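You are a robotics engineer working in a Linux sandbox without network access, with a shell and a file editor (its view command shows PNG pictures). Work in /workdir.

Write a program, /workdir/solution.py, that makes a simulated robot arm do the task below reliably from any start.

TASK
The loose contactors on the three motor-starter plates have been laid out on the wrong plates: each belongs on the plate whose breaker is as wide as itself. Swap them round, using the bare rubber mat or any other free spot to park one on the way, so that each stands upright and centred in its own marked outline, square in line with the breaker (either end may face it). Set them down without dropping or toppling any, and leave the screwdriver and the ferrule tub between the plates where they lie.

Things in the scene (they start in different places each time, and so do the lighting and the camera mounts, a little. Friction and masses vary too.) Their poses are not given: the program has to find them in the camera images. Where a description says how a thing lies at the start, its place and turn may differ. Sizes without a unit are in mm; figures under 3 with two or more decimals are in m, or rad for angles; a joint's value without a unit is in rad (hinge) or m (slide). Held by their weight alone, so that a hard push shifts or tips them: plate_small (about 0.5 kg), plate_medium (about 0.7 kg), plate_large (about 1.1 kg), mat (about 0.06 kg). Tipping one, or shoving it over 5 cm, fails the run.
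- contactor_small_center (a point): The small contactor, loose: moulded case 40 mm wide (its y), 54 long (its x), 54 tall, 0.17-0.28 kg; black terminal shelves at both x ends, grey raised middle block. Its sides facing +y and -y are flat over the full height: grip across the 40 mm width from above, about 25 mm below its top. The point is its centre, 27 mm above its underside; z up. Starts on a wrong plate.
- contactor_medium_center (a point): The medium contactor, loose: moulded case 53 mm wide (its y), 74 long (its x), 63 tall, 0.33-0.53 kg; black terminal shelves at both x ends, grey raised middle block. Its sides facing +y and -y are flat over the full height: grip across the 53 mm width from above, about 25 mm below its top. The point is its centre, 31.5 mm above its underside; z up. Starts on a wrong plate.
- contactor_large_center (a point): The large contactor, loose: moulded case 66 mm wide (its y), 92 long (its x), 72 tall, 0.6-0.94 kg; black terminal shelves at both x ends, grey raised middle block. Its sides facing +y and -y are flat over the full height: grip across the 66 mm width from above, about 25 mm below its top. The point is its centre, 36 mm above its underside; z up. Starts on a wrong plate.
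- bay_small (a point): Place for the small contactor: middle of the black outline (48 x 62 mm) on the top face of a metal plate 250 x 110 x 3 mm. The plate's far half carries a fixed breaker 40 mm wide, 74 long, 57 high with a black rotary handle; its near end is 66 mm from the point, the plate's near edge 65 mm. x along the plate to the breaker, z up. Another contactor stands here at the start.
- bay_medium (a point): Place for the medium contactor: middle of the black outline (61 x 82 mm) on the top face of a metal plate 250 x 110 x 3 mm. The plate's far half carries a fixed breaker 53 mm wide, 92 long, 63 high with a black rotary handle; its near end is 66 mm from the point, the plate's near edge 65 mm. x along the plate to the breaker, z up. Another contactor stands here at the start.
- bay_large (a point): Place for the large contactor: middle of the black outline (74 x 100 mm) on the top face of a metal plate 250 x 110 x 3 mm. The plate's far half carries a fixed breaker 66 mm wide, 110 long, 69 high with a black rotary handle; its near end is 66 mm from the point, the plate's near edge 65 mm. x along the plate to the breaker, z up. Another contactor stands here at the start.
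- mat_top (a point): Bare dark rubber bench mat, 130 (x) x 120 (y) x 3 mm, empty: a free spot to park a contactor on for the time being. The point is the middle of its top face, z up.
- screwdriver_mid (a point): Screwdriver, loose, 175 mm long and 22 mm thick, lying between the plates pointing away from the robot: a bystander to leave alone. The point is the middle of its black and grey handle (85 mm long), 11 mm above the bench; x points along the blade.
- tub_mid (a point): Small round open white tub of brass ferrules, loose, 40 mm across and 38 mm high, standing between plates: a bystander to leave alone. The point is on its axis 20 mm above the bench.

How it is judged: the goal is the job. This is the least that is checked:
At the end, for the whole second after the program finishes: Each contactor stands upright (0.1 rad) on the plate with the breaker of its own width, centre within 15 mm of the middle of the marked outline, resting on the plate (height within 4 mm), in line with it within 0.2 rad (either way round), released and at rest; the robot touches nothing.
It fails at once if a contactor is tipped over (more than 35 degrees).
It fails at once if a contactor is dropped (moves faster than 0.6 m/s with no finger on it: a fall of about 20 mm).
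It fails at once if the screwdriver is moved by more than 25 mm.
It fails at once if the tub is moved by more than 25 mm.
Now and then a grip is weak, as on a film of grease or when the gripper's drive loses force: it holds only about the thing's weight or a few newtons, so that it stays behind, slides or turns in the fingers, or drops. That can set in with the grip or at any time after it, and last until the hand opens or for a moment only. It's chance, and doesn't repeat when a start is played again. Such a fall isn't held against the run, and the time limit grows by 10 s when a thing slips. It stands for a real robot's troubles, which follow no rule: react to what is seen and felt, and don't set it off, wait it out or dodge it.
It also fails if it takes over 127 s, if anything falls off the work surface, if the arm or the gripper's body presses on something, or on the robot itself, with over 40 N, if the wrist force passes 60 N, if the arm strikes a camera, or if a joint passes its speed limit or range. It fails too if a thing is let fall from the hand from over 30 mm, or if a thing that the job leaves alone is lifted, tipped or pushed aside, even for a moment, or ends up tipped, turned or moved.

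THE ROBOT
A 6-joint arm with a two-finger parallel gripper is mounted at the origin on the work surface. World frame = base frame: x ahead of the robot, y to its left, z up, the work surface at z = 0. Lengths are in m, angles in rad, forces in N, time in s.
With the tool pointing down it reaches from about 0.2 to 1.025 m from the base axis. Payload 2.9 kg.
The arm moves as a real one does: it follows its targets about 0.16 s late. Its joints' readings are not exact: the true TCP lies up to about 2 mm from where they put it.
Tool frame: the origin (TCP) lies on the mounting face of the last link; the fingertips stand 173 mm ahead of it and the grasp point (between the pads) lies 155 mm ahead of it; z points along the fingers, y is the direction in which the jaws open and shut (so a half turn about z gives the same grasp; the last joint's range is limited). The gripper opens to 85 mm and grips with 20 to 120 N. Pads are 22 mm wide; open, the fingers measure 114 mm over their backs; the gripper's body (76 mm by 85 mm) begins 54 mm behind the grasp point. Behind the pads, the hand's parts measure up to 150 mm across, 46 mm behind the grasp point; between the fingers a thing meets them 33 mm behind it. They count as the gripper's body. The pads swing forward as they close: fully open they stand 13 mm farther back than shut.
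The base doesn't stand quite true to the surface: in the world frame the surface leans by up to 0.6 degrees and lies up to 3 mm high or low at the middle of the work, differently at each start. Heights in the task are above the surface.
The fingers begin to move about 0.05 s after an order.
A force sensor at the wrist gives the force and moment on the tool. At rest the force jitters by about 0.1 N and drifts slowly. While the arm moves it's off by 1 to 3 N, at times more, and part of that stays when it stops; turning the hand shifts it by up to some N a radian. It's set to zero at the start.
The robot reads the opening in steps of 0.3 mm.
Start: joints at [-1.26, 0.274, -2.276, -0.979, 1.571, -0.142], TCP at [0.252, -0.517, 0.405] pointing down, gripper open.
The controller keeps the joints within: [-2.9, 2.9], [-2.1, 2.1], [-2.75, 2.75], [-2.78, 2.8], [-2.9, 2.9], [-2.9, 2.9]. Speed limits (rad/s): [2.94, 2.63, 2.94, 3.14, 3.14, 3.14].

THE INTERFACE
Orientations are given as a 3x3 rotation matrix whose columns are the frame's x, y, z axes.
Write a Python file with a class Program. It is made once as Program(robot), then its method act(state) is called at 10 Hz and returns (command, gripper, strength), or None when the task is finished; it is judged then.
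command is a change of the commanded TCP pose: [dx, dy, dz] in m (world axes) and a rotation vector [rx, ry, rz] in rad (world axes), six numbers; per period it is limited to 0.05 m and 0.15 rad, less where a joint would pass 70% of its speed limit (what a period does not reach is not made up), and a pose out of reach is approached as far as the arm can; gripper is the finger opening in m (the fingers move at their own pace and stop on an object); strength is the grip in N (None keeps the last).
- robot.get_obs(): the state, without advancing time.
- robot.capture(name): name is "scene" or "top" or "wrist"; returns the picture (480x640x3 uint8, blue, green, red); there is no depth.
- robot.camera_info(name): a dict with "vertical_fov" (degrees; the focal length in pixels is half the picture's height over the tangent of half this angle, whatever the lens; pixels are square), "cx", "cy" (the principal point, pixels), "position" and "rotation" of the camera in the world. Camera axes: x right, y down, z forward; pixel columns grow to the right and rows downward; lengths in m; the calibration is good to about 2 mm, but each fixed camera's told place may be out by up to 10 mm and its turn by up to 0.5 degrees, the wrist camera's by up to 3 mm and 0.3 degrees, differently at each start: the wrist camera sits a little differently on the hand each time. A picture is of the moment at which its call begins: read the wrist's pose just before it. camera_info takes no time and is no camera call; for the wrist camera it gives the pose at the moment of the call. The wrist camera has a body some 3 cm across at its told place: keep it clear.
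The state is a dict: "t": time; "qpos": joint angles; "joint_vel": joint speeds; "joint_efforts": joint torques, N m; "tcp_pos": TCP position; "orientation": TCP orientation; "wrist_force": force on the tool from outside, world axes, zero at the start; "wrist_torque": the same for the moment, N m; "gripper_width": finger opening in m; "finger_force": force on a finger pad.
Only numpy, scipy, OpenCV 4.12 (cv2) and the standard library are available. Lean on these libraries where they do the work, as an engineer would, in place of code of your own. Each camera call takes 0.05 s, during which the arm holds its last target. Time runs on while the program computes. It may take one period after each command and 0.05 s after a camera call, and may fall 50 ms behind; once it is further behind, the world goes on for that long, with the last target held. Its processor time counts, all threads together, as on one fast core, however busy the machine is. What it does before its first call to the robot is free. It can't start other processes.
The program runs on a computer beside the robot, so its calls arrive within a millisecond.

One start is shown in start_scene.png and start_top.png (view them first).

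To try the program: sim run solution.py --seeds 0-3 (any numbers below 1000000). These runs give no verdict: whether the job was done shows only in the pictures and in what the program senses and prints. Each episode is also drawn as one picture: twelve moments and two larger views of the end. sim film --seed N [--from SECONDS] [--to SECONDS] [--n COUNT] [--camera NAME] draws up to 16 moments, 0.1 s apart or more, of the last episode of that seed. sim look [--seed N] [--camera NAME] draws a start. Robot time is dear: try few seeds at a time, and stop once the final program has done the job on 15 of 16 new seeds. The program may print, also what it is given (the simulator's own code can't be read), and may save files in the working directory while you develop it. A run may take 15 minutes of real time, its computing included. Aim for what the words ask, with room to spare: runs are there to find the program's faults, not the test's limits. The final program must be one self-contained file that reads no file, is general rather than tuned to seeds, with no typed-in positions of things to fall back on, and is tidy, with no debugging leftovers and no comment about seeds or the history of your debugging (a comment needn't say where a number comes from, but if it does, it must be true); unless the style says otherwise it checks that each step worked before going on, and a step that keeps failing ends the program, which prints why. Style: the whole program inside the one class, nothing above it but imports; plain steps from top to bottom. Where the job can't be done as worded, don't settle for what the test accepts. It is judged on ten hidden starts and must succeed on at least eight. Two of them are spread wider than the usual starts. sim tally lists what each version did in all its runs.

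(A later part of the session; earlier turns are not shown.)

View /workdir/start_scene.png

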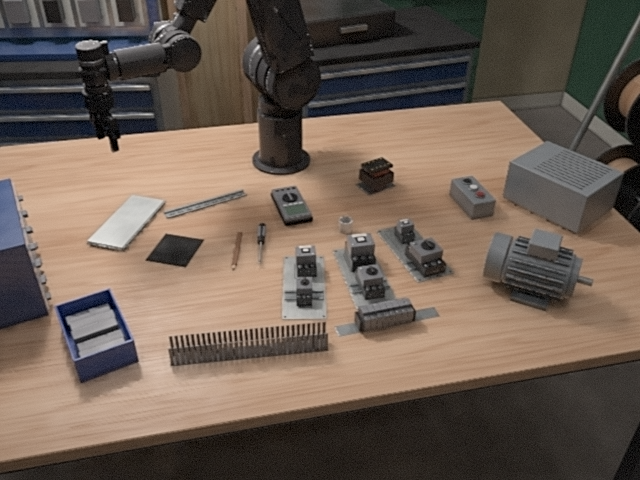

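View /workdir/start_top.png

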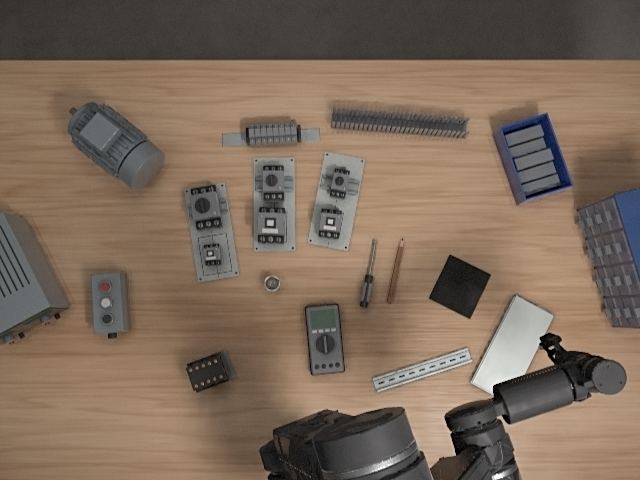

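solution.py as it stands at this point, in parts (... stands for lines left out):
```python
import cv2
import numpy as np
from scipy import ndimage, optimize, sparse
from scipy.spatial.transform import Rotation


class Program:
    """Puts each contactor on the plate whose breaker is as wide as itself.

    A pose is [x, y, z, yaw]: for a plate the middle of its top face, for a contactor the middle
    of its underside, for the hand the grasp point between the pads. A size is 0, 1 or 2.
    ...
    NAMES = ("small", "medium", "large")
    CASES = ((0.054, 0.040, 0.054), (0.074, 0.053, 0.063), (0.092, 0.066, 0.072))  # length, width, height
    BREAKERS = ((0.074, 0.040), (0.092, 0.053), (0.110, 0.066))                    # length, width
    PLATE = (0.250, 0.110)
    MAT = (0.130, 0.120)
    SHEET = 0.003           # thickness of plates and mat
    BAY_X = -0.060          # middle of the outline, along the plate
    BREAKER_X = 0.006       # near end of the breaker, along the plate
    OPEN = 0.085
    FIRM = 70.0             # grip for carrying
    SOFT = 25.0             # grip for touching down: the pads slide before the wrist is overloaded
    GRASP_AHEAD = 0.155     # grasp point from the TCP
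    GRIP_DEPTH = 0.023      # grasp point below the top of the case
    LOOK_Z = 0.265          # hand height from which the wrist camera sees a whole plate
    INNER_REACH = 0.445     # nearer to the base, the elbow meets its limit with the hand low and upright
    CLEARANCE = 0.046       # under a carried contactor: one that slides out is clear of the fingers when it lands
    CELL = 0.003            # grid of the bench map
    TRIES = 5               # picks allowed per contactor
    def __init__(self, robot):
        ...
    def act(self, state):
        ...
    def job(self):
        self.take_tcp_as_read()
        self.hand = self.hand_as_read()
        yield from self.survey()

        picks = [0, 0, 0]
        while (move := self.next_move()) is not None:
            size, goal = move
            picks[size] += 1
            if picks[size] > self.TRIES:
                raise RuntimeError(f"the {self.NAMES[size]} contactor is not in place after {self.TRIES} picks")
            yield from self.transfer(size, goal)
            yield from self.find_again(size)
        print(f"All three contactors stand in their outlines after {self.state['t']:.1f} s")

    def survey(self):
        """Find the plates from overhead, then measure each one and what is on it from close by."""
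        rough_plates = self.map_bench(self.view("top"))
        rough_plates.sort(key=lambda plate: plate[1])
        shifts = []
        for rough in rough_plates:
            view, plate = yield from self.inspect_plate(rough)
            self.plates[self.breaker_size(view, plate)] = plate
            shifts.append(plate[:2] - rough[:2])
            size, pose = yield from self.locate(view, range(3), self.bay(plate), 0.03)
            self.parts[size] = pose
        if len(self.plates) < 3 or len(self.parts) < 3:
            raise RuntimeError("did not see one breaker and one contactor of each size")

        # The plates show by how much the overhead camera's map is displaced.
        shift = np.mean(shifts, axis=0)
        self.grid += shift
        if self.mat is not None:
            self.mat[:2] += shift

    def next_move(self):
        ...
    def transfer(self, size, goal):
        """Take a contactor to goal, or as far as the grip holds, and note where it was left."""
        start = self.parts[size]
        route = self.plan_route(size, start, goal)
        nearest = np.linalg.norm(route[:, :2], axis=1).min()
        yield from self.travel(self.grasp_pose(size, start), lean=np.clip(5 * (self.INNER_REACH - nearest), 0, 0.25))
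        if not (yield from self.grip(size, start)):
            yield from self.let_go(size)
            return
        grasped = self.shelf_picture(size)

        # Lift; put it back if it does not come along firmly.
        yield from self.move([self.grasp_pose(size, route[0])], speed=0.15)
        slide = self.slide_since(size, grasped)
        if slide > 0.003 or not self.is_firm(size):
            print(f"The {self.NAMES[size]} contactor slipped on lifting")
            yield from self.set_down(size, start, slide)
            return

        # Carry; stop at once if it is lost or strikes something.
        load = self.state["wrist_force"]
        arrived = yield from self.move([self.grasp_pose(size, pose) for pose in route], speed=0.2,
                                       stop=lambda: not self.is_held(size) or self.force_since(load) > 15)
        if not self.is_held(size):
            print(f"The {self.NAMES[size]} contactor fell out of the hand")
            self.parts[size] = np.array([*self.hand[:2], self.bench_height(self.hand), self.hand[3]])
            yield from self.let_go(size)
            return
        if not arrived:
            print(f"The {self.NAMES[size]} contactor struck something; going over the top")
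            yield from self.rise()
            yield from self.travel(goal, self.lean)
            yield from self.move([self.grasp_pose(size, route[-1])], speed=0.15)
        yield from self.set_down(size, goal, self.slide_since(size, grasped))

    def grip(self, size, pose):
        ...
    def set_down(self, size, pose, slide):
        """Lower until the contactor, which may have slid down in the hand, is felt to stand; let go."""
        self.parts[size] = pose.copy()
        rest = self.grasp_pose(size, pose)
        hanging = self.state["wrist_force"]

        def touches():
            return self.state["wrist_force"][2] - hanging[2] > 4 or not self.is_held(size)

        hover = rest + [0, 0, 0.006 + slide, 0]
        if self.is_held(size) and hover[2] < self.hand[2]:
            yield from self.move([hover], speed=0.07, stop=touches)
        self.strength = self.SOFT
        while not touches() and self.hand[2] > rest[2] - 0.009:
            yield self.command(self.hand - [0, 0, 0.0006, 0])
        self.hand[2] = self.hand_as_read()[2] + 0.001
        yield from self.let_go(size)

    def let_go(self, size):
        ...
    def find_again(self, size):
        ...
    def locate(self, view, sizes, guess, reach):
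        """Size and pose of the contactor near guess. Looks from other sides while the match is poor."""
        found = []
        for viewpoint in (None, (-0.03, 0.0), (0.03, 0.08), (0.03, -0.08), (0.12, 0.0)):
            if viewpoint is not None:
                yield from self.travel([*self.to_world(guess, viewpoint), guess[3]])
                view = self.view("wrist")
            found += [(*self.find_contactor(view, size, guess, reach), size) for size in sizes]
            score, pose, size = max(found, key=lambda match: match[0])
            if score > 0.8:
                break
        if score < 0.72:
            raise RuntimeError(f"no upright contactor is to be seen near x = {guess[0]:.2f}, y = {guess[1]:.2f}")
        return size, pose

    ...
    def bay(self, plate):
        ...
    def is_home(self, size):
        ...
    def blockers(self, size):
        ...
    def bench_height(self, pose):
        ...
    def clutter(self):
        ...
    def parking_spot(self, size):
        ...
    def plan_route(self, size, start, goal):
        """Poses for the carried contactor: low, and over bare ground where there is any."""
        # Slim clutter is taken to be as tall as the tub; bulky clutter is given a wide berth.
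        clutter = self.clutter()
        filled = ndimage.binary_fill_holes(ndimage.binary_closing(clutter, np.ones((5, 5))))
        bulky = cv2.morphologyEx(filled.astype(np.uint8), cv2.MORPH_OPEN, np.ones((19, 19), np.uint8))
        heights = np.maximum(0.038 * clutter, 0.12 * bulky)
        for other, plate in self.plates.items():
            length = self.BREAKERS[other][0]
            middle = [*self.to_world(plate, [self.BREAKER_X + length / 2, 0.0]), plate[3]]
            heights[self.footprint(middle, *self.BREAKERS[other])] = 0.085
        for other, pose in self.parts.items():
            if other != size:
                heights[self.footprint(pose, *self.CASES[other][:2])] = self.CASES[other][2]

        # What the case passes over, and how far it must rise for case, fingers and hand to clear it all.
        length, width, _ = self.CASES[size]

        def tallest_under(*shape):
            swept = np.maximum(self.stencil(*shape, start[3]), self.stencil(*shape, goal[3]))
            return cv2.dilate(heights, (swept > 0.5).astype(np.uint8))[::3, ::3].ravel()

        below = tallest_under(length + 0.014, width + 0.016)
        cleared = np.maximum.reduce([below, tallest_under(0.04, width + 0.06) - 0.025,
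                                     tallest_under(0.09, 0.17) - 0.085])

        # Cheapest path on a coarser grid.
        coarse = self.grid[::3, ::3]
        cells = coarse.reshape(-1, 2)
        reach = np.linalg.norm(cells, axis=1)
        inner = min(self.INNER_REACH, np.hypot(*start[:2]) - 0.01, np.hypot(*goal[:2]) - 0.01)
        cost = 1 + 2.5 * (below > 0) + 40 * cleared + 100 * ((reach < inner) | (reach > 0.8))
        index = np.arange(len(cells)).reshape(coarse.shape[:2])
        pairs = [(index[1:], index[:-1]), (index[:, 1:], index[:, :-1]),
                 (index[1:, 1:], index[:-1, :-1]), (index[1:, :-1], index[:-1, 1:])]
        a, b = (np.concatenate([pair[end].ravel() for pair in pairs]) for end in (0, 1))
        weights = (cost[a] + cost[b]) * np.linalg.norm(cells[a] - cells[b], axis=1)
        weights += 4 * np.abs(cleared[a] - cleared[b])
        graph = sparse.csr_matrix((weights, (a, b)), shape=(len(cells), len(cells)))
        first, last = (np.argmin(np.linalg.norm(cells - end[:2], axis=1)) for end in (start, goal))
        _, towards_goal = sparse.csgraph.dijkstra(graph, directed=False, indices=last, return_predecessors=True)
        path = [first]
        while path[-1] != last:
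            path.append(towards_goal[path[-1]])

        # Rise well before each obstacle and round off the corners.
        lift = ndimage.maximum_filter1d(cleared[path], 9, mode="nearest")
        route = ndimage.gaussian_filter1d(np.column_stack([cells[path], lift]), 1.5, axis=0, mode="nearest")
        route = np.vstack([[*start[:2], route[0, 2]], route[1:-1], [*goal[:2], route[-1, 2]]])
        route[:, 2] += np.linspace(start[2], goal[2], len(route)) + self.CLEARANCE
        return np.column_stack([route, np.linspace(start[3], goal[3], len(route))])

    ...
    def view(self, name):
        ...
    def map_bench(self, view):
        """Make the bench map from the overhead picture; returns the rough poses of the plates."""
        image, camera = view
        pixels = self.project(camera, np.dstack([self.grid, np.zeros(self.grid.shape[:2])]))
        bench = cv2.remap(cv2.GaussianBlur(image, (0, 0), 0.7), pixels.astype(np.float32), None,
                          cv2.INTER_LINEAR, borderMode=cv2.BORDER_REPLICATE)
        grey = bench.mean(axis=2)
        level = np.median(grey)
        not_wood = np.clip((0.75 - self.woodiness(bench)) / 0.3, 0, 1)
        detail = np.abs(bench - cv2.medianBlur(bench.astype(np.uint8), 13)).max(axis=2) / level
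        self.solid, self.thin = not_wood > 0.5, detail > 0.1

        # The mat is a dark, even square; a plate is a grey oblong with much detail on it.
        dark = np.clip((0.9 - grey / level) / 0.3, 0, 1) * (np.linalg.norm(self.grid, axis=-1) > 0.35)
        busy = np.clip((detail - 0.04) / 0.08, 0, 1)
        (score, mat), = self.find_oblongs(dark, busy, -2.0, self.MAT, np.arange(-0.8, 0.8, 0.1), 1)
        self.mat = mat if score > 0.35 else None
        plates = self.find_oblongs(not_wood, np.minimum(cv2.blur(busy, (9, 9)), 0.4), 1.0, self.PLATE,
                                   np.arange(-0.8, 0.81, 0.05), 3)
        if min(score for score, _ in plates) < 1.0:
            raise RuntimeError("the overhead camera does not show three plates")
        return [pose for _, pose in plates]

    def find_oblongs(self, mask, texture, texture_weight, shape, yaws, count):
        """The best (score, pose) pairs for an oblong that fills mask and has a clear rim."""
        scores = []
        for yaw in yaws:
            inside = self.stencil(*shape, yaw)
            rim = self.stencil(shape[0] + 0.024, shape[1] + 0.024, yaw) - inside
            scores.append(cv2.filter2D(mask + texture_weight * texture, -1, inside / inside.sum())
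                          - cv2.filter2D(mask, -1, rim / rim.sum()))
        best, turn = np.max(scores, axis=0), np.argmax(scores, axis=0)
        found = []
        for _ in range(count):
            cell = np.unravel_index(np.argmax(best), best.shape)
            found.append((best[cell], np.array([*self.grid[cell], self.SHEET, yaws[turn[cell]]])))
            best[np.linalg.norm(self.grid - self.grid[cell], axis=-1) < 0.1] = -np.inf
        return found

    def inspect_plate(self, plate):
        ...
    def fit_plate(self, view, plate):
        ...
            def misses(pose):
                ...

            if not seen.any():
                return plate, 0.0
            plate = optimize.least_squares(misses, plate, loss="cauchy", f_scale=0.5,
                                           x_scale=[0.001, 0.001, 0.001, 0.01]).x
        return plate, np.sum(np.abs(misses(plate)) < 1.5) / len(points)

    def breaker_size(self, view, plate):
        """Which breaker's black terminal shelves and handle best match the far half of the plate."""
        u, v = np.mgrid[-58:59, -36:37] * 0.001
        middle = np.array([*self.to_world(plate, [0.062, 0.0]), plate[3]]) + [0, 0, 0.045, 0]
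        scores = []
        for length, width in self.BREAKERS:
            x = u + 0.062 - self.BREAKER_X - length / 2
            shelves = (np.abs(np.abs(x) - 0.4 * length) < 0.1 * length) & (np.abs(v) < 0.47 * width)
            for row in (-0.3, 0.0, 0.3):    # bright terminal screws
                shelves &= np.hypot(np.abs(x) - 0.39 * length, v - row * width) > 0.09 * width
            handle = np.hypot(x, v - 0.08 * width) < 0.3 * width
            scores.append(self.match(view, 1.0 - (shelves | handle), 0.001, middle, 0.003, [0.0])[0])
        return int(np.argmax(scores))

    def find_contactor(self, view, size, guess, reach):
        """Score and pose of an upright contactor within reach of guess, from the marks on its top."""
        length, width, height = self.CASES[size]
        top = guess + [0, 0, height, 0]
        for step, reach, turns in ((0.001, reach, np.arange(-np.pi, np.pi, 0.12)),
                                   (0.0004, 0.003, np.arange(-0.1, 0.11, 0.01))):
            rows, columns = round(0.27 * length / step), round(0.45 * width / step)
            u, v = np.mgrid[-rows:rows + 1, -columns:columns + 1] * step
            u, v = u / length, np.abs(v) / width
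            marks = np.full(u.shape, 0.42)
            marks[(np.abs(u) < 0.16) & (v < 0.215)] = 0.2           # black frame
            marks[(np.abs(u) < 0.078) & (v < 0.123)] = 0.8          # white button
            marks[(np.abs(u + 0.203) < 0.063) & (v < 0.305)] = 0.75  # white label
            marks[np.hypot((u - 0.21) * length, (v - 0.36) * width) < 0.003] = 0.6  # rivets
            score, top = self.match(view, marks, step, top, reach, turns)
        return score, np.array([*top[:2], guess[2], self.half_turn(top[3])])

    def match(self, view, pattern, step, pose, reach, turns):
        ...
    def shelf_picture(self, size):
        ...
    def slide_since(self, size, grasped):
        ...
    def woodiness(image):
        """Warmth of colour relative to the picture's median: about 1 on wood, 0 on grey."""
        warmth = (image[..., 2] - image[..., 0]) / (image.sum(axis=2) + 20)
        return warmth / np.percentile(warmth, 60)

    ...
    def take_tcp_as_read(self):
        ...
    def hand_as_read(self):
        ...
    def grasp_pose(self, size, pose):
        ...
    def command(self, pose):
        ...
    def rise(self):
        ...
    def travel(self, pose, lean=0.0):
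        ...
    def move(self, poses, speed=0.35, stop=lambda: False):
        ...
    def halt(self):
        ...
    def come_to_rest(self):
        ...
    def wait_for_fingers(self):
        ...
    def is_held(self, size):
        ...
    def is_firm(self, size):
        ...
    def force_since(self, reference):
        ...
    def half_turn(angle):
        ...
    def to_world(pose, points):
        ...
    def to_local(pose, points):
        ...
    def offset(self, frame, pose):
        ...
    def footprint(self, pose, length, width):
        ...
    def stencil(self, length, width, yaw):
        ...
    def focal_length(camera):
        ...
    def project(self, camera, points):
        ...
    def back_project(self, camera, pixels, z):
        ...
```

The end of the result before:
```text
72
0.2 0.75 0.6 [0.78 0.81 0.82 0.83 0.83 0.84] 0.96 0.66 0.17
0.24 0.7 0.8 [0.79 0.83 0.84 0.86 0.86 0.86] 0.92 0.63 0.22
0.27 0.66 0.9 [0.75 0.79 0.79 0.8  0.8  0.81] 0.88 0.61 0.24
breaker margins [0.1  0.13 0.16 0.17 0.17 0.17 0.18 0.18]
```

```bash
cd /workdir; python3 - <<'E'
s=open('solution.py').read()
def rep(a,b):
    global s
    assert s.count(a)==1,(s.count(a),a)
    s=s.replace(a,b)
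def between(a,b,new):
    global s
    i=s.index(a);j=s.index(b);s=s[:i]+new+s[j:]
between("            marks[(np.abs(u) < 0.16)","            score, top = self.match",'''            marks[(np.abs(u) < 0.16) & (v < 0.215)] = 0.23                              # black frame
            marks[(np.abs(u) < 0.078) & (v < 0.123)] = 0.8                              # white button
            marks[(np.abs(u + 0.203) < 0.063) & (v < 0.305)] = 0.72                     # white label
            marks[np.hypot((u - 0.21) * length, (v - 0.36) * width) < 0.003] = 0.75     # rivets
''')
rep("if score < 0.72:","if score < 0.7:")
between("        shifts = []","        self.grid += shift",'''        plates, breaker_scores = [], []
        for rough in rough_plates:
            view, plate = yield from self.inspect_plate(rough)
            plates.append(plate)
            breaker_scores.append(self.match_breakers(view, plate))
            size, pose = yield from self.locate(view, range(3), self.bay(plate), 0.03)
            self.parts[size] = pose
        if len(self.parts) < 3:
            raise RuntimeError("did not see one contactor of each size")
        _, sizes = optimize.linear_sum_assignment(breaker_scores, maximize=True)
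        self.plates = dict(zip(sizes.tolist(), plates))

        # The plates show by how much the overhead camera's map is displaced.
        shift = np.mean(np.subtract(plates, rough_plates), axis=0)[:2]
''')
rep('''def breaker_size(self, view, plate):
        """Which breaker's black terminal shelves and handle best match the far half of the plate."""''','''def match_breakers(self, view, plate):
        """How well each size of breaker, by its black shelves and handle, matches the plate's far half."""''')
rep("        return int(np.argmax(scores))\n","        return scores\n")
open('solution.py','w').write(s)
E
python3 mk.py; cat dbg.py > drop.py; cat >> drop.py <<'E'

Dbg=Program
class Program(Dbg):
    """bench test of the recovery: lets the load go once in mid-carry"""
    n=0; done=False; k=0
    def act(s,st):
        c=super().act(st)
        if c is None: return c
        if not s.done and len(s.routes)==1 and s.opening==0 and np.hypot(*(s.hand[:2]-s.routes[0][0,:2]))>.15:
            s.k+=1
            if s.k>2: s.done=True
            else: s.say('forced release at',s.hand*1000); return c[0],.048,c[2]
        return c
E
sim run drop.py --seeds 206-206
```

```text
seed 206: ran (67.05 s, 2.05 s of it while the program computed)
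  peaks (forces smoothed over 0.04 s; joint_speed as a share of its limit): {'wrist_N': 21.91, 'joint_speed': 0.36}
  printed:
    [6.2] move 0 [513.2 207.8   0.4 184.7] -> [ 465.5 -412.     0.2  184.7] top 46
    [14.3] forced release at [507.2  57.2  77.4 184.7]
    The small contactor fell out of the hand
    [15.0]   release dz 52.9 F [ 0.4 -0.2 -0.1] w 0.0
    [18.0]   seen-expected [  17.   -33.6 -571.6] bay [   3.5   90.7 -323.4]
    [18.0] move 2 [387.1 374.6  -0.8 181.9] -> [515.6 212.1   0.4 146.3] top 84
    [30.1]   release dz 1.0 F [-1.6 -0.9  0.9] w 65.2
    [33.0]   score 2 0.79
    [34.5]   seen-expected [ 1.  -0.4 -1.6] bay [ 1.2 -0.4 -2. ]
    [34.5] move 1 [495.7 -39.9   0.4 -10.1] -> [384.8 374.2  -0.8 183.5] top 100
    [48.1]   release dz 1.3 F [-3.2 -2.8 13.1] w 52.2
    [51.0]   seen-expected [ 0.6 -0.4 -1.6] bay [ 0.7 -0.4 -1.1]
    [51.0] move 0 [ 510.8   52.5   -2.8 -392. ] -> [501.  -37.8   0.4 -68.5] top 56
    [62.5]   release dz 0.8 F [-1.4  0.9  5.4] w 39.4
    [65.6]   score 0 0.85
    [65.6]   seen-expected [-0.4 -1.  -1.6] bay [-0.4 -1.  -1. ]
    All three contactors stand in their outlines after 65.6 s
    [65.6] min ff carrying []
    d/run_1799226959051635483.pkl
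seed 206 drawn, picture: /workdir/pics/film_19_206.png
1 run
```

```bash
cd /workdir; python3 - <<'E'
s=open('solution.py').read()
def rep(a,b):
    global s
    assert s.count(a)==1,(s.count(a),a)
    s=s.replace(a,b)
rep("from scipy import ndimage, optimize, sparse\n","from scipy import ndimage, optimize\nfrom scipy.sparse import csgraph, csr_matrix\n")
rep("sparse.csr_matrix","csr_matrix");rep("sparse.csgraph.","csgraph.")
rep("relative to the picture's median: about","relative to the bench, which fills most of a picture: about")
rep("""            yield from self.transfer(size, goal)
            yield from self.find_again(size)
""","""            fell = yield from self.transfer(size, goal)
            yield from self.find_again(size)
            if fell:    # it may have knocked the others
                for other in set(range(3)) - {size}:
                    yield from self.find_again(other)
""")
rep('"""Take a contactor to goal, or as far as the grip holds, and note where it was left."""','"""Take a contactor to goal, or as far as the grip holds; tells whether it fell on the way."""')
rep("""            yield from self.let_go(size)
            return
        grasped""","""            yield from self.let_go(size)
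            return False
        grasped""")
rep("""start, slide)
            return
""","""start, slide)
            return False
""")
rep("""            yield from self.let_go(size)
            return
        if not arrived""","""            yield from self.let_go(size)
            return True
        if not arrived""")
rep("""self.slide_since(size, grasped))
""","""self.slide_since(size, grasped))
        return False
""")
rep("0.006 + slide","0.007 + slide")
rep("""        yield from self.travel(self.grasp_pose(size, start), lean=np.clip(5 * (self.INNER_REACH - nearest), 0, 0.25))
""","""        lean = np.clip(5 * (self.INNER_REACH - nearest), 0, 0.25)   # keeps the wrist far enough out
        yield from self.travel(start, lean)
""")
rep("yield from self.travel(goal, self.lean)","yield from self.travel(goal, lean)")
rep("""        self.hand[2] = self.hand_as_read()[2] + 0.001
""","""        self.hand[2] = self.hand_as_read()[2] + 0.001   # ease off as the fingers open
""")
rep("""        for step, reach, turns in ((0.001, reach, np.arange(-np.pi, np.pi, 0.12)),
                                   (0.0004""","""        for step, within, turns in ((0.001, reach, np.arange(-np.pi, np.pi, 0.12)),
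                                    (0.0004""")
rep("step, top, reach, turns)","step, top, within, turns)")
rep("Slim clutter is taken to be as tall as the tub; bulky clutter is given a wide berth.","Slim clutter is taken to be as tall as the tub, bulky clutter as taller than all of the work.")
open('solution.py','w').write(s)
E
sed -n 1,300p solution.py; awk 'length>120' solution.py
```

```bash
cd /workdir; sim run solution.py --seeds 5000-5003
```

```text
import cv2
import numpy as np
from scipy import ndimage, optimize
from scipy.sparse import csgraph, csr_matrix
from scipy.spatial.transform import Rotation


class Program:
    """Puts each contactor on the plate whose breaker is as wide as itself.

    A pose is [x, y, z, yaw]: for a plate the middle of its top face, for a contactor the middle
    of its underside, for the hand the grasp point between the pads. A size is 0, 1 or 2.
    The steps that move the arm are generators which yield one command per period.
    """

    NAMES = ("small", "medium", "large")
    CASES = ((0.054, 0.040, 0.054), (0.074, 0.053, 0.063), (0.092, 0.066, 0.072))  # length, width, height
    BREAKERS = ((0.074, 0.040), (0.092, 0.053), (0.110, 0.066))                    # length, width
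    PLATE = (0.250, 0.110)
    MAT = (0.130, 0.120)
    SHEET = 0.003           # thickness of plates and mat
    BAY_X = -0.060          # middle of the outline, along the plate
    BREAKER_X = 0.006       # near end of the breaker, along the plate

    OPEN = 0.085
    FIRM = 70.0             # grip for carrying
    SOFT = 25.0             # grip for touching down: the pads slide before the wrist is overloaded
    GRASP_AHEAD = 0.155     # grasp point from the TCP
    GRIP_DEPTH = 0.023      # grasp point below the top of the case
    LOOK_Z = 0.265          # hand height from which the wrist camera sees a whole plate
    INNER_REACH = 0.445     # nearer to the base, the elbow meets its limit with the hand low and upright
    CLEARANCE = 0.046       # under a carried contactor: one that slides out is clear of the fingers when it lands
    CELL = 0.003            # grid of the bench map
    TRIES = 5               # picks allowed per contactor

    def __init__(self, robot):
        self.robot = robot
        self.state = None
        self.hand = None            # commanded pose
        self.lean = 0.0             # commanded tilt of the fingers towards the base
        self.opening = self.OPEN    # commanded finger opening
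        self.strength = self.FIRM   # commanded grip
        self.tcp = None             # the TCP position and rotation that the controller is holding
        self.plates = {}            # breaker size -> pose
        self.parts = {}             # contactor size -> pose
        self.mat = None
        self.grid = np.stack(np.meshgrid(np.arange(0.15, 1.0, self.CELL), np.arange(-0.7, 0.7, self.CELL),
                                         indexing="ij"), axis=-1)
        self.solid = self.thin = None   # bench map: whatever is not wood, and fine detail
        self.steps = self.job()

    def act(self, state):
        self.state = state
        try:
            return next(self.steps, None)
        except RuntimeError as reason:
            print(f"Stopped at {state['t']:.1f} s: {reason}")
            return None

    # ---------------------------------------------------------------- the job

    def job(self):
        self.take_tcp_as_read()
        self.hand = self.hand_as_read()
        yield from self.survey()

        picks = [0, 0, 0]
        while (move := self.next_move()) is not None:
            size, goal = move
            picks[size] += 1
            if picks[size] > self.TRIES:
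                raise RuntimeError(f"the {self.NAMES[size]} contactor is not in place after {self.TRIES} picks")
            fell = yield from self.transfer(size, goal)
            yield from self.find_again(size)
            if fell:    # it may have knocked the others
                for other in set(range(3)) - {size}:
                    yield from self.find_again(other)
        print(f"All three contactors stand in their outlines after {self.state['t']:.1f} s")

    def survey(self):
        """Find the plates from overhead, then measure each one and what is on it from close by."""
        rough_plates = self.map_bench(self.view("top"))
        rough_plates.sort(key=lambda plate: plate[1])
        plates, breaker_scores = [], []
        for rough in rough_plates:
            view, plate = yield from self.inspect_plate(rough)
            plates.append(plate)
            breaker_scores.append(self.match_breakers(view, plate))
            size, pose = yield from self.locate(view, range(3), self.bay(plate), 0.03)
            self.parts[size] = pose
        if len(self.parts) < 3:
            raise RuntimeError("did not see one contactor of each size")
        _, sizes = optimize.linear_sum_assignment(breaker_scores, maximize=True)
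        self.plates = dict(zip(sizes.tolist(), plates))

        # The plates show by how much the overhead camera's map is displaced.
        shift = np.mean(np.subtract(plates, rough_plates), axis=0)[:2]
        self.grid += shift
        if self.mat is not None:
            self.mat[:2] += shift

    def next_move(self):
        """The contactor to move next and where to, or None once all are in their outlines."""
        astray = [size for size in range(3) if not self.is_home(size)]
        if not astray:
            return None
        for size in astray:
            if not self.blockers(size):
                return size, self.bay(self.plates[size])
        size = min(blocker for other in astray for blocker in self.blockers(other))
        return size, self.parking_spot(size)

    def transfer(self, size, goal):
        """Take a contactor to goal, or as far as the grip holds; tells whether it fell on the way."""
        start = self.parts[size]
        route = self.plan_route(size, start, goal)
        nearest = np.linalg.norm(route[:, :2], axis=1).min()
        lean = np.clip(5 * (self.INNER_REACH - nearest), 0, 0.25)   # keeps the wrist far enough out
        yield from self.travel(start, lean)
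        if not (yield from self.grip(size, start)):
            yield from self.let_go(size)
            return False
        grasped = self.shelf_picture(size)

        # Lift; put it back if it does not come along firmly.
        yield from self.move([self.grasp_pose(size, route[0])], speed=0.15)
        slide = self.slide_since(size, grasped)
        if slide > 0.003 or not self.is_firm(size):
            print(f"The {self.NAMES[size]} contactor slipped on lifting")
            yield from self.set_down(size, start, slide)
            return False

        # Carry; stop at once if it is lost or strikes something.
        load = self.state["wrist_force"]
        arrived = yield from self.move([self.grasp_pose(size, pose) for pose in route], speed=0.2,
                                       stop=lambda: not self.is_held(size) or self.force_since(load) > 15)
        if not self.is_held(size):
            print(f"The {self.NAMES[size]} contactor fell out of the hand")
            self.parts[size] = np.array([*self.hand[:2], self.bench_height(self.hand), self.hand[3]])
            yield from self.let_go(size)
            return True
        if not arrived:
            print(f"The {self.NAMES[size]} contactor struck something; going over the top")
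            yield from self.rise()
            yield from self.travel(goal, lean)
            yield from self.move([self.grasp_pose(size, route[-1])], speed=0.15)
        yield from self.set_down(size, goal, self.slide_since(size, grasped))
        return False

    def grip(self, size, pose):
        """Come down over a contactor and close on it; tells whether it is held firmly."""
        width = self.CASES[size][1]
        grasp = self.grasp_pose(size, pose)
        self.opening, self.strength = min(width + 0.020, self.OPEN), self.FIRM
        yield from self.move([grasp + [0, 0, 0.055, 0]], speed=0.25)
        free = self.state["wrist_force"]
        if not (yield from self.move([grasp], speed=0.05, stop=lambda: self.force_since(free) > 8)):
            print(f"The fingers met something on the way down to the {self.NAMES[size]} contactor")
            return False
        while self.opening > width - 0.008:
            self.opening -= 0.004
            yield self.command(self.hand)
        self.opening = 0.0
        yield from self.wait_for_fingers()
        if not self.is_firm(size):
            print(f"The grip on the {self.NAMES[size]} contactor is not firm")
        return self.is_firm(size)

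    def set_down(self, size, pose, slide):
        """Lower until the contactor, which may have slid down in the hand, is felt to stand; let go."""
        self.parts[size] = pose.copy()
        rest = self.grasp_pose(size, pose)
        hanging = self.state["wrist_force"]

        def touches():
            return self.state["wrist_force"][2] - hanging[2] > 4 or not self.is_held(size)

        hover = rest + [0, 0, 0.007 + slide, 0]
        if self.is_held(size) and hover[2] < self.hand[2]:
            yield from self.move([hover], speed=0.07, stop=touches)
        self.strength = self.SOFT
        while not touches() and self.hand[2] > rest[2] - 0.009:
            yield self.command(self.hand - [0, 0, 0.0006, 0])
        self.hand[2] = self.hand_as_read()[2] + 0.001   # ease off as the fingers open
        yield from self.let_go(size)

    def let_go(self, size):
        """Open just clear of the case and rise."""
        self.opening = min(self.CASES[size][1] + 0.020, self.OPEN)
        yield from self.wait_for_fingers()
        yield from self.rise()
        self.opening = self.OPEN

    def find_again(self, size):
        """See where a contactor really stands after the hand has left it."""
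        expected = self.parts[size]
        if np.linalg.norm(self.offset(self.bay(self.plates[size]), expected)[:2]) < 0.03:
            view, self.plates[size] = yield from self.inspect_plate(self.plates[size])
        else:
            yield from self.travel(expected)
            view = self.view("wrist")
        _, self.parts[size] = yield from self.locate(view, [size], expected, 0.15)

    def locate(self, view, sizes, guess, reach):
        """Size and pose of the contactor near guess. Looks from other sides while the match is poor."""
        found = []
        for viewpoint in (None, (-0.03, 0.0), (0.03, 0.08), (0.03, -0.08), (0.12, 0.0)):
            if viewpoint is not None:
                yield from self.travel([*self.to_world(guess, viewpoint), guess[3]])
                view = self.view("wrist")
            found += [(*self.find_contactor(view, size, guess, reach), size) for size in sizes]
            score, pose, size = max(found, key=lambda match: match[0])
            if score > 0.8:
                break
        if score < 0.7:
            raise RuntimeError(f"no upright contactor is to be seen near x = {guess[0]:.2f}, y = {guess[1]:.2f}")
        return size, pose

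    # ---------------------------------------------------------------- planning

    def bay(self, plate):
        return np.array([*self.to_world(plate, [self.BAY_X, 0.0]), plate[3]])

    def is_home(self, size):
        along, across, turn = self.offset(self.bay(self.plates[size]), self.parts[size])
        return np.hypot(along, across) < 0.007 and abs(turn) < 0.07

    def blockers(self, size):
        """The other contactors that stand where this one and the fingers have to go."""
        length, width, _ = self.CASES[size]
        room = self.footprint(self.bay(self.plates[size]), length + 0.01, width + 0.045)
        return [other for other, pose in self.parts.items()
                if other != size and (room & self.footprint(pose, *self.CASES[other][:2])).any()]

    def bench_height(self, pose):
        """Height of the bench under a pose, interpolated from the plates."""
        plates = np.array(list(self.plates.values()))
        distances = np.linalg.norm(plates[:, :2] - pose[:2], axis=1)
        return np.average(plates[:, 2], weights=1 / (distances + 0.05) ** 2) - self.SHEET

    def clutter(self):
        """Map of everything on the bench but the plates and the mat."""
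        clutter = self.solid | self.thin
        if self.mat is not None:
            clutter &= ~self.footprint(self.mat, self.MAT[0] + 0.018, self.MAT[1] + 0.018)
            clutter |= self.thin & self.footprint(self.mat, self.MAT[0] - 0.024, self.MAT[1] - 0.024)
        for plate in self.plates.values():
            clutter &= ~self.footprint(plate, self.PLATE[0] + 0.018, self.PLATE[1] + 0.018)
        return clutter

    def parking_spot(self, size):
        """The mat if nothing lies on it, otherwise the nearest bare patch of bench."""
        length, width, _ = self.CASES[size]
        taken = self.clutter()
        for plate in self.plates.values():
            taken |= self.footprint(plate, *self.PLATE)
        for other, pose in self.parts.items():
            if other != size:
                taken |= self.footprint(pose, *self.CASES[other][:2])
        if self.mat is not None:
            spot = np.array([*self.mat[:2], self.bench_height(self.mat) + self.SHEET, self.parts[size][3]])
            if not (taken & self.footprint(spot, length + 0.04, width + 0.07)).any():
                return spot
            taken |= self.footprint(self.mat, *self.MAT)

        room = ndimage.distance_transform_edt(~taken) * self.CELL
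        reach = np.linalg.norm(self.grid, axis=-1)
        spots = self.grid[(room > width / 2 + 0.05) & (reach > self.INNER_REACH + 0.02) & (reach < 0.8)]
        if not len(spots):
            raise RuntimeError("there is no free spot to park a contactor on")
        detour = sum(np.linalg.norm(spots - end[:2], axis=1) for end in (self.parts[size], self.plates[size]))
        spot = spots[np.argmin(detour)]
        return np.array([*spot, self.bench_height(spot), self.parts[size][3]])

    def plan_route(self, size, start, goal):
        """Poses for the carried contactor: low, and over bare ground where there is any."""
        # Slim clutter is taken to be as tall as the tub, bulky clutter as taller than all of the work.
        clutter = self.clutter()
        filled = ndimage.binary_fill_holes(ndimage.binary_closing(clutter, np.ones((5, 5))))
        bulky = cv2.morphologyEx(filled.astype(np.uint8), cv2.MORPH_OPEN, np.ones((19, 19), np.uint8))
        heights = np.maximum(0.038 * clutter, 0.12 * bulky)
        for other, plate in self.plates.items():
            length = self.BREAKERS[other][0]
            middle = [*self.to_world(plate, [self.BREAKER_X + length / 2, 0.0]), plate[3]]
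            heights[self.footprint(middle, *self.BREAKERS[other])] = 0.085
        for other, pose in self.parts.items():
            if other != size:
                heights[self.footprint(pose, *self.CASES[other][:2])] = self.CASES[other][2]

        # What the case passes over, and how far it must rise for case, fingers and hand to clear it all.
        length, width, _ = self.CASES[size]

        def tallest_under(*shape):
            swept = np.maximum(self.stencil(*shape, start[3]), self.stencil(*shape, goal[3]))
            return cv2.dilate(heights, (swept > 0.5).astype(np.uint8))[::3, ::3].ravel()

        below = tallest_under(length + 0.014, width + 0.016)
        cleared = np.maximum.reduce([below, tallest_under(0.04, width + 0.06) - 0.025,
                                     tallest_under(0.09, 0.17) - 0.085])
```

```text
seed 5000: ran (74.33 s, 1.93 s of it while the program computed)
  peaks (forces smoothed over 0.04 s; joint_speed as a share of its limit): {'wrist_N': 18.84, 'joint_speed': 0.3}
  printed:
    All three contactors stand in their outlines after 72.9 s
seed 5001: ran (77.23 s, 1.93 s of it while the program computed)
  peaks (forces smoothed over 0.04 s; joint_speed as a share of its limit): {'wrist_N': 26.52, 'joint_speed': 0.33}
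  printed:
    All three contactors stand in their outlines after 75.8 s
seed 5002: ran (76.59 s, 1.99 s of it while the program computed)
  peaks (forces smoothed over 0.04 s; joint_speed as a share of its limit): {'wrist_N': 20.87, 'joint_speed': 0.46}
  printed:
    All three contactors stand in their outlines after 75.1 s
seed 5003: ran (91.27 s, 2.47 s of it while the program computed)
  peaks (forces smoothed over 0.04 s; joint_speed as a share of its limit): {'wrist_N': 25.42, 'joint_speed': 0.36}
  printed:
    The grip on the medium contactor is not firm
    The medium contactor slipped on lifting
    All three contactors stand in their outlines after 89.8 s
seed 5000 drawn, picture: /workdir/pics/film_23_5000.png
seed 5001 drawn, picture: /workdir/pics/film_23_5001.png
seed 5002 drawn, picture: /workdir/pics/film_23_5002.png
seed 5003 drawn, picture: /workdir/pics/film_23_5003.png
4 run
```

```bash
cd /workdir; sim run solution.py --seeds 5004-5009 | grep -v drawn
```

```text
seed 5004: ran (87.31 s, 2.26 s of it while the program computed)
  peaks (forces smoothed over 0.04 s; joint_speed as a share of its limit): {'wrist_N': 35.81, 'joint_speed': 0.46}
  printed:
    The grip on the large contactor is not firm
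    All three contactors stand in their outlines after 85.9 s
seed 5005: ran (79.29 s, 1.99 s of it while the program computed)
  peaks (forces smoothed over 0.04 s; joint_speed as a share of its limit): {'wrist_N': 16.83, 'joint_speed': 0.44}
  printed:
    All three contactors stand in their outlines after 77.8 s
seed 5006: ran (83.55 s, 2.3 s of it while the program computed)
  peaks (forces smoothed over 0.04 s; joint_speed as a share of its limit): {'wrist_N': 22.48, 'joint_speed': 0.34}
  printed:
    The small contactor slipped on lifting
    All three contactors stand in their outlines after 82.1 s
seed 5007: ran (90.24 s, 2.29 s of it while the program computed)
  peaks (forces smoothed over 0.04 s; joint_speed as a share of its limit): {'wrist_N': 25.44, 'joint_speed': 0.4}
  printed:
    The medium contactor slipped on lifting
    All three contactors stand in their outlines after 88.8 s
seed 5008: ran (72.66 s, 1.96 s of it while the program computed)
  peaks (forces smoothed over 0.04 s; joint_speed as a share of its limit): {'wrist_N': 19.67, 'joint_speed': 0.41}
  printed:
    All three contactors stand in their outlines after 71.2 s
seed 5009: ran (77.85 s, 1.95 s of it while the program computed)
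  peaks (forces smoothed over 0.04 s; joint_speed as a share of its limit): {'wrist_N': 22.25, 'joint_speed': 0.38}
  printed:
    All three contactors stand in their outlines after 76.4 s
6 run
```

```bash
cd /workdir; sim run solution.py --seeds 5010-5015 | grep -v drawn; python3 -c "
import cv2,numpy as np,glob
im=[cv2.imread(glob.glob(f'pics/film_*_{s}.png')[0])[675:] for s in range(5000,5016)]
for k in (0,1): cv2.imwrite(f'e{k}.png',cv2.resize(np.vstack([np.hstack(im[i:i+2]) for i in range(8*k,8*k+8,2)]),None,fx=.83,fy=.83,interpolation=cv2.INTER_AREA))"; sim tally
```

View /workdir/e0.png

View /workdir/e1.png

```text
seed 5010: ran (69.47 s, 1.97 s of it while the program computed)
  peaks (forces smoothed over 0.04 s; joint_speed as a share of its limit): {'wrist_N': 27.4, 'joint_speed': 0.32}
  printed:
    All three contactors stand in their outlines after 68.0 s
seed 5011: ran (1.84 s, 0.49 s of it while the program computed)
  peaks (forces smoothed over 0.04 s; joint_speed as a share of its limit): {'wrist_N': 0.02, 'joint_speed': 0.0}
  printed:
    Stopped at 0.0 s: the overhead camera does not show three plates
seed 5012: ran (75.43 s, 1.93 s of it while the program computed)
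  peaks (forces smoothed over 0.04 s; joint_speed as a share of its limit): {'wrist_N': 29.63, 'joint_speed': 0.38}
  printed:
    All three contactors stand in their outlines after 74.0 s
seed 5013: ran (71.75 s, 1.95 s of it while the program computed)
  peaks (forces smoothed over 0.04 s; joint_speed as a share of its limit): {'wrist_N': 27.27, 'joint_speed': 0.34}
  printed:
    All three contactors stand in their outlines after 70.3 s
seed 5014: ran (88.88 s, 2.23 s of it while the program computed)
  peaks (forces smoothed over 0.04 s; joint_speed as a share of its limit): {'wrist_N': 22.86, 'joint_speed': 0.31}
  printed:
    The grip on the large contactor is not firm
    All three contactors stand in their outlines after 87.4 s
seed 5015: ran (83.12 s, 2.17 s of it while the program computed)
  peaks (forces smoothed over 0.04 s; joint_speed as a share of its limit): {'wrist_N': 18.81, 'joint_speed': 0.3}
  printed:
    The grip on the medium contactor is not firm
    All three contactors stand in their outlines after 81.7 s
6 run
version 1, probe.py: 1 runs, on seeds 0; peak wrist force 0 N, highest fall 0 mm, largest shift of a thing to be left alone 0 mm
version 2, probe.py: 4 runs, on seeds 12-14,34; peak wrist force 2 N, highest fall 0 mm, largest shift of a thing to be left alone 0 mm
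version 3, dbg.py: 1 runs, on seeds 4; peak wrist force 8 N, highest fall 0 mm, largest shift of a thing to be left alone 0 mm
version 4, dbg.py: 2 runs, on seeds 4,19; peak wrist force 58 N, highest fall 0 mm, largest shift of a thing to be left alone 0 mm
version 5, dbg.py: 4 runs, on seeds 200-203; peak wrist force 31 N, highest fall 0 mm, largest shift of a thing to be left alone 0 mm
version 6, dbg.py: 6 runs, on seeds 204-209; peak wrist force 34 N, highest fall 0 mm, largest shift of a thing to be left alone 0 mm
version 7, drop.py: 1 runs, on seeds 206; peak wrist force 22 N, highest fall 27 mm, largest shift of a thing to be left alone 0 mm
version 8, solution.py as it stands: 16 runs, on seeds 5000-5015; peak wrist force 36 N, highest fall 5 mm, largest shift of a thing to be left alone 0 mm
Traceback (most recent call last):
  File "<string>", line 3, in <module>
    im=[cv2.imread(glob.glob(f'pics/film_*_{s}.png')[0])[675:] for s in range(5000,5016)]
                   ~~~~~~~~~~~~~~~~~~~~~~~~~~~~~~~~~^^^
IndexError: list index out of range
```

```text
The path /workdir/e0.png does not exist. Please provide a valid path.
```

```text
The path /workdir/e1.png does not exist. Please provide a valid path.
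```

```bash
cd /workdir; ls pics | grep film_2[3-9]; p=$(sim look --seed 5011 --camera top | cut -d' ' -f2); cp $p tops/5011.png; python3 - <<'E'
import numpy as np,cv2,glob,pickle
from solution import Program
cam=pickle.load(open(glob.glob('d/start*')[0],'rb'))['top'][1]
class P(Program):
    def find_oblongs(s,*a):
        r=super().find_oblongs(*a[:-1],a[-1]+2); print(r); return r[:-2]
p=P(None);im=cv2.imread('tops/5011.png')
try:p.map_bench((im.astype(np.float32),cam))
except RuntimeError as e: print(e)
m=cv2.resize((p.solid[::-1,::-1]*255).astype(np.uint8),(792,480))
cv2.imwrite('m.png',np.hstack([im,np.dstack([m]*3)]))
E
```

View /workdir/m.png

```text
film_23_5000.png
film_23_5001.png
film_23_5002.png
film_23_5003.png
film_29_5004.png
film_29_5005.png
film_29_5006.png
film_29_5007.png
film_29_5008.png
film_29_5009.png
[(np.float32(0.7522939), array([0.45 , 0.338, 0.003, 0.4  ])), (np.float32(0.4051919), array([ 0.378, -0.694,  0.003, -0.1  ])), (np.float32(0.23501146), array([ 0.48 , -0.694,  0.003,  0.2  ]))]
[(np.float32(1.3213242), array([ 0.51 , -0.037,  0.003,  0.1  ])), (np.float32(1.2956908), array([5.73000000e-01, 1.76000000e-01, 3.00000000e-03, 6.66133815e-16])), (np.float32(1.1782438), array([ 0.492, -0.361,  0.003, -0.15 ])), (np.float32(0.90500146), array([ 0.78 , -0.592,  0.003,  0.25 ])), (np.float32(0.770202), array([0.315, 0.038, 0.003, 0.8  ]))]
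```

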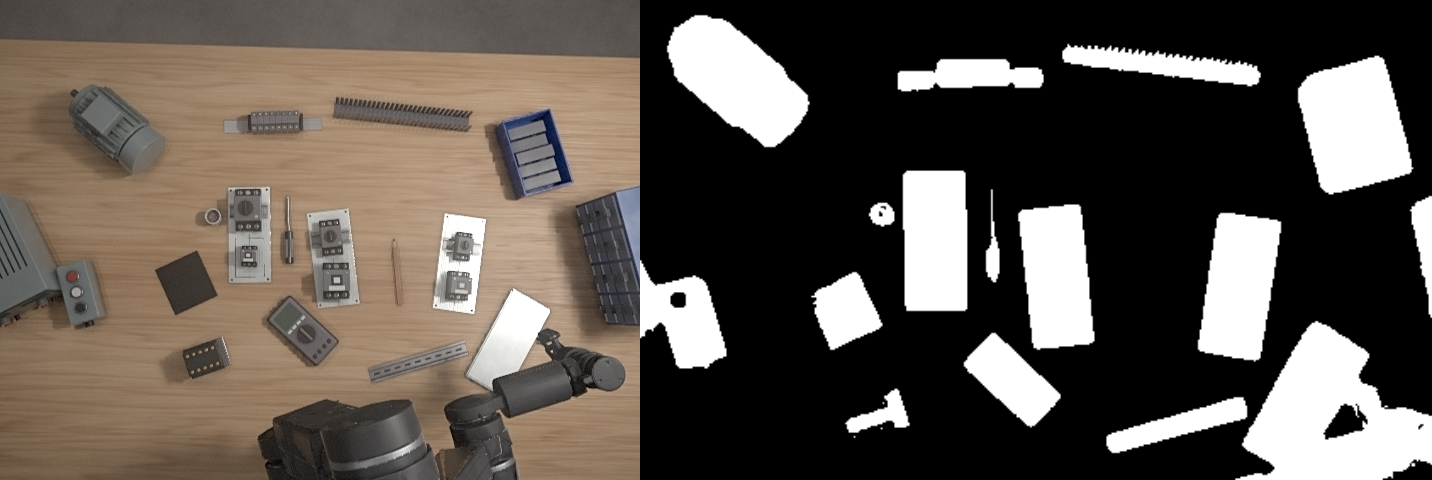

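```bash
cd /workdir; cat > probe.py <<'E'
import pickle
class Program:
    def __init__(s,r): s.r=r
    def act(s,st):
        pickle.dump([(s.r.capture('top'),s.r.camera_info('top')) for i in range(3)],open('d/t5011.pkl','wb'))
E
sim run probe.py --seeds 5011-5011; cat > o6.py <<'E'
import numpy as np,cv2,glob,pickle
from solution import Program
np.set_printoptions(precision=3,suppress=True)
class P(Program):
    def find_oblongs(s,*a):
        r=super().find_oblongs(*a[:-1],a[-1]+2); print([(round(float(x),2),y) for x,y in r]); return r[:-2]
o=[]
for im,cam in pickle.load(open('d/t5011.pkl','rb')):
  p=P(None)
  try:p.map_bench((im.astype(np.float32),cam))
  except RuntimeError as e: print(e)
  m=cv2.resize((p.solid[::-1,::-1]*255).astype(np.uint8),(792,480))
  o.append(np.hstack([im,np.dstack([m]*3)]))
print(cam)
cv2.imwrite('m.png',np.vstack(o))
E
python3 o6.py
```

View /workdir/m.png

```text
seed 5011: ran (1.45 s)
  peaks (forces smoothed over 0.04 s; joint_speed as a share of its limit): {'wrist_N': 0.02, 'joint_speed': 0.0}
1 run
[(0.73, array([0.408, 0.332, 0.003, 0.5  ])), (0.44, array([ 0.573, -0.7  ,  0.003, -0.   ])), (0.24, array([ 0.474, -0.685,  0.003, -0.3  ]))]
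[(1.25, array([ 0.483, -0.049,  0.003,  0.15 ])), (1.25, array([0.54 , 0.173, 0.003, 0.05 ])), (1.0, array([ 0.477, -0.379,  0.003, -0.1  ])), (0.91, array([ 0.786, -0.61 ,  0.003,  0.3  ])), (0.79, array([0.285, 0.026, 0.003, 0.8  ]))]
the overhead camera does not show three plates
[(0.73, array([0.408, 0.332, 0.003, 0.5  ])), (0.44, array([ 0.573, -0.7  ,  0.003, -0.   ])), (0.24, array([ 0.474, -0.685,  0.003, -0.3  ]))]
[(1.25, array([ 0.483, -0.049,  0.003,  0.15 ])), (1.25, array([0.54 , 0.173, 0.003, 0.05 ])), (1.0, array([ 0.477, -0.379,  0.003, -0.1  ])), (0.91, array([ 0.786, -0.61 ,  0.003,  0.3  ])), (0.79, array([0.285, 0.026, 0.003, 0.8  ]))]
the overhead camera does not show three plates
[(0.73, array([0.408, 0.332, 0.003, 0.5  ])), (0.44, array([ 0.573, -0.7  ,  0.003, -0.   ])), (0.24, array([ 0.474, -0.685,  0.003, -0.3  ]))]
[(1.25, array([ 0.483, -0.049,  0.003,  0.15 ])), (1.25, array([0.54 , 0.173, 0.003, 0.05 ])), (1.0, array([ 0.477, -0.379,  0.003, -0.1  ])), (0.91, array([ 0.786, -0.61 ,  0.003,  0.3  ])), (0.79, array([0.285, 0.026, 0.003, 0.8  ]))]
the overhead camera does not show three plates
{'vertical_fov': 41.079512969231665, 'cx': 318.4024940837841, 'cy': 244.1350664603823, 'position': array([0.368, 0.032, 1.669]), 'rotation': array([[ 0.027, -0.996,  0.089],
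       [-0.999, -0.03 , -0.025],
       [ 0.028, -0.089, -0.996]])}
```

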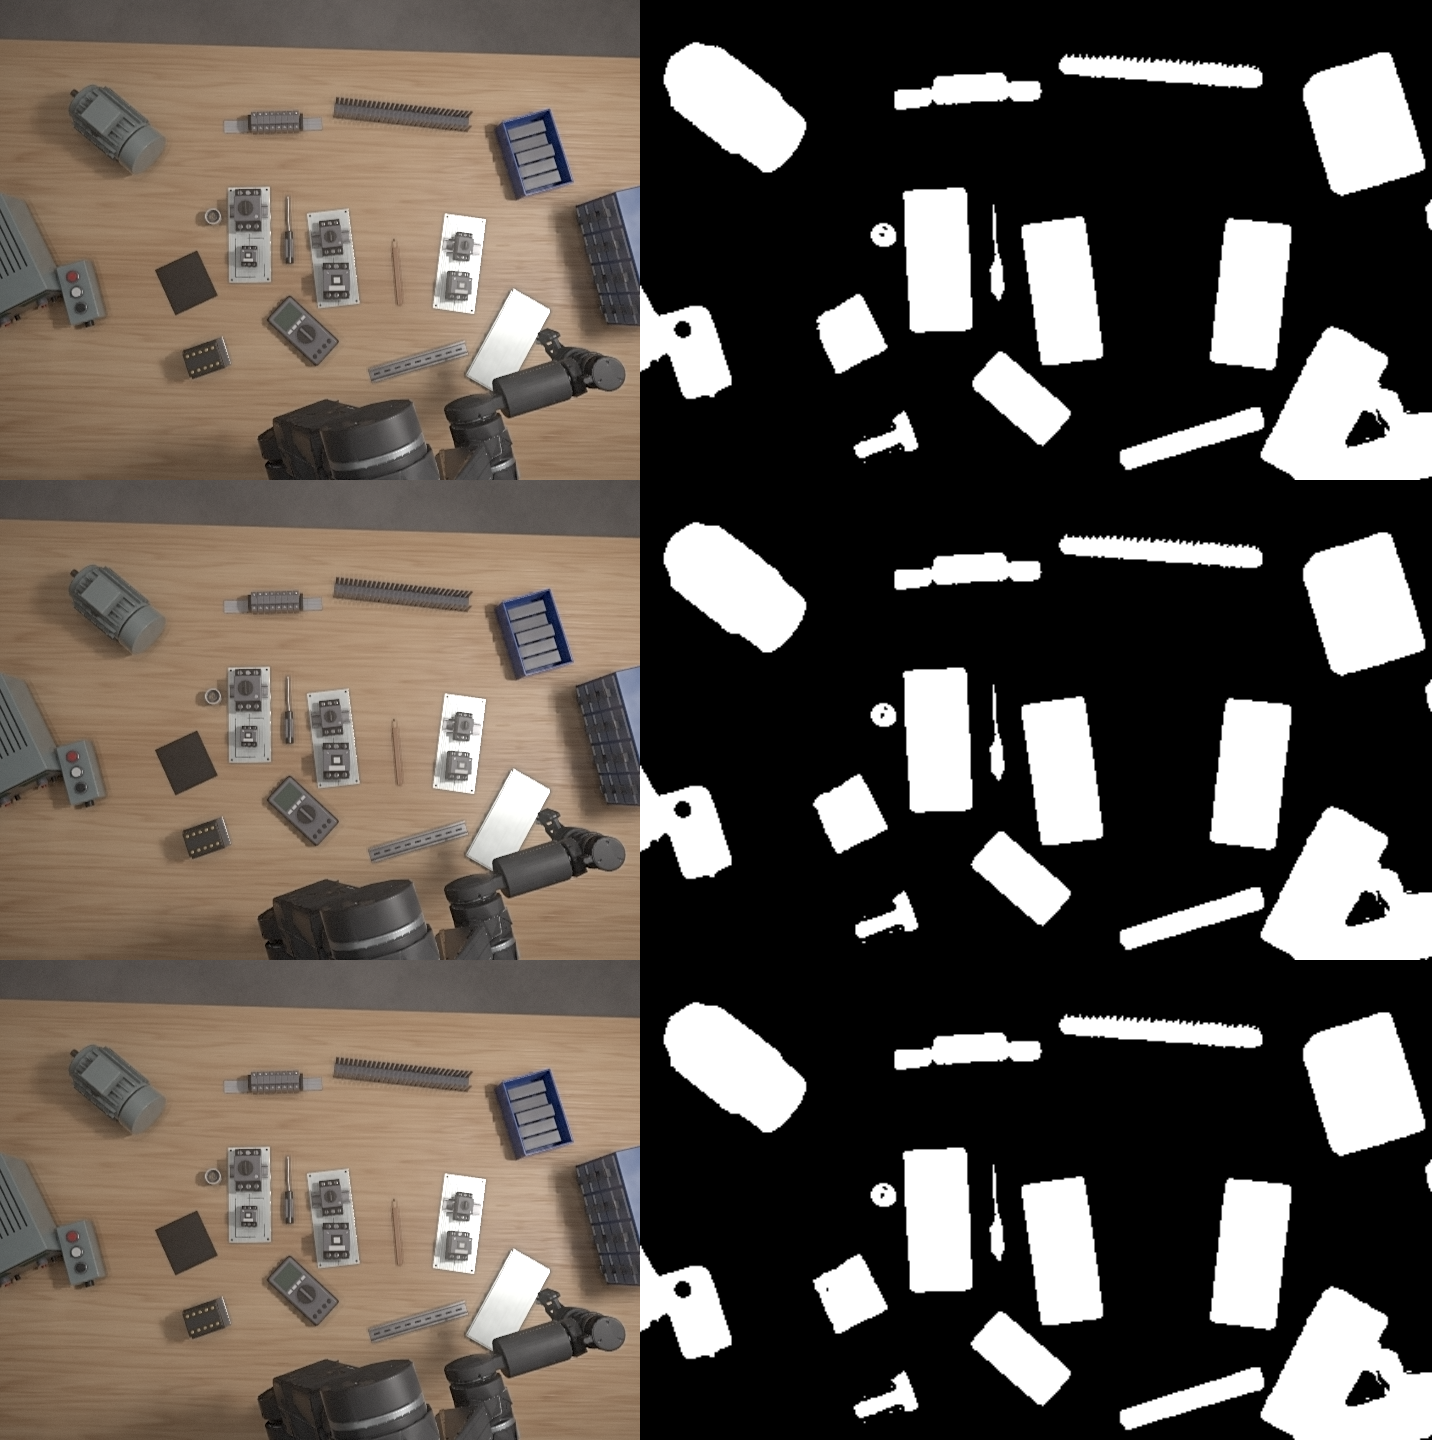

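```bash
cd /workdir; python3 - <<'E'
s=open('solution.py').read()
def rep(a,b):
    global s
    assert s.count(a)==1,(s.count(a),a)
    s=s.replace(a,b)
rep("""            rim = self.stencil(shape[0] + 0.024, shape[1] + 0.024, yaw) - inside
""","""            # The rim stands off a little, as glare makes bright metal look larger than it is.
            rim = self.stencil(*np.add(shape, 0.036), yaw) - self.stencil(*np.add(shape, 0.012), yaw)
""")
rep("""np.argmax(scores, axis=0)
""","""np.argmax(scores, axis=0)
        reach = np.linalg.norm(self.grid, axis=-1)
        best[(reach < 0.4) | (reach > 0.88)] = -np.inf
""")
rep(" * (np.linalg.norm(self.grid, axis=-1) > 0.35)","")
open('solution.py','w').write(s)
E
cat > o7.py <<'E'
import numpy as np,cv2,glob,pickle
from solution import Program
np.set_printoptions(precision=3,suppress=True,linewidth=160)
cam=pickle.load(open(glob.glob('d/start*')[0],'rb'))['top'][1]
V=[(f,cv2.imread(f),cam,None) for f in sorted(glob.glob('tops/*'))]+[('5011',*pickle.load(open('d/t5011.pkl','rb'))[0],None)]
for f in sorted(glob.glob('d/run*')):
    D=pickle.load(open(f,'rb'));V.append((f,D['views'][0][2],D['views'][0][3],D['plates']))
class P(Program):
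    def find_oblongs(s,*a):
        r=super().find_oblongs(*a[:-1],a[-1]+1); s.sc+=[x[0] for x in r];s.last=r[-1][1]; return r[:-1]
S=[]
for f,im,c,pl in V:
    p=P(None);p.sc=[]
    r=p.map_bench((im.astype(np.float32),c));S.append(p.sc+list(p.last[:2]))
    if pl:
        d=np.array(sorted(pl.values(),key=lambda x:x[1]))-np.array(sorted(r,key=lambda x:x[1]))
        print(d.mean(0)[:2],abs(d-d.mean(0))[:,:2].max().round(3),abs(d[:,3]).max().round(2))
S=np.array(S);print(len(S),S.min(0),S.max(0));print(S[np.argsort(S[:,4]-S[:,5])[:5]]);print(S[np.argsort(S[:,0]-S[:,1])[:5]]); print(np.sort(S[:,0])[:5])
E
python3 o7.py
```

```text
[ 0.008 -0.002] 0.001 0.03
[ 0.008 -0.002] 0.001 0.03
[-0.008 -0.009] 0.003 0.03
[ 0.002 -0.008] 0.002 0.02
[-0.007  0.003] 0.002 0.03
[0.008 0.009] 0.002 0.03
[ 0.003 -0.018] 0.003 0.03
[0.012 0.002] 0.002 0.04
[0.006 0.   ] 0.002 0.02
[-0.008  0.008] 0.001 0.02
[-0.001 -0.004] 0.002 0.03
[0.005 0.001] 0.002 0.03
[-0.003  0.014] 0.002 0.03
[0.006 0.   ] 0.002 0.02
118 [ 0.529  0.025  1.339  1.281  1.242  0.749  0.249 -0.529] [0.85  0.631 1.397 1.39  1.372 0.986 0.792 0.62 ]
[[ 0.806  0.334  1.393  1.36   1.265  0.942  0.402 -0.025]
 [ 0.793  0.335  1.393  1.363  1.261  0.916  0.27  -0.49 ]
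 [ 0.806  0.261  1.38   1.349  1.345  0.986  0.333  0.29 ]
 [ 0.782  0.382  1.378  1.281  1.277  0.912  0.279 -0.49 ]
 [ 0.659  0.183  1.342  1.323  1.288  0.913  0.276 -0.52 ]]
[[ 0.684  0.579  1.375  1.339  1.328  0.855  0.273 -0.514]
 [ 0.622  0.453  1.389  1.35   1.303  0.849  0.261 -0.514]
 [ 0.747  0.571  1.39   1.361  1.319  0.898  0.285 -0.511]
 [ 0.623  0.442  1.364  1.351  1.344  0.92   0.288 -0.481]
 [ 0.813  0.631  1.388  1.369  1.353  0.878  0.42   0.05 ]]
[0.529 0.567 0.587 0.594 0.622]
```

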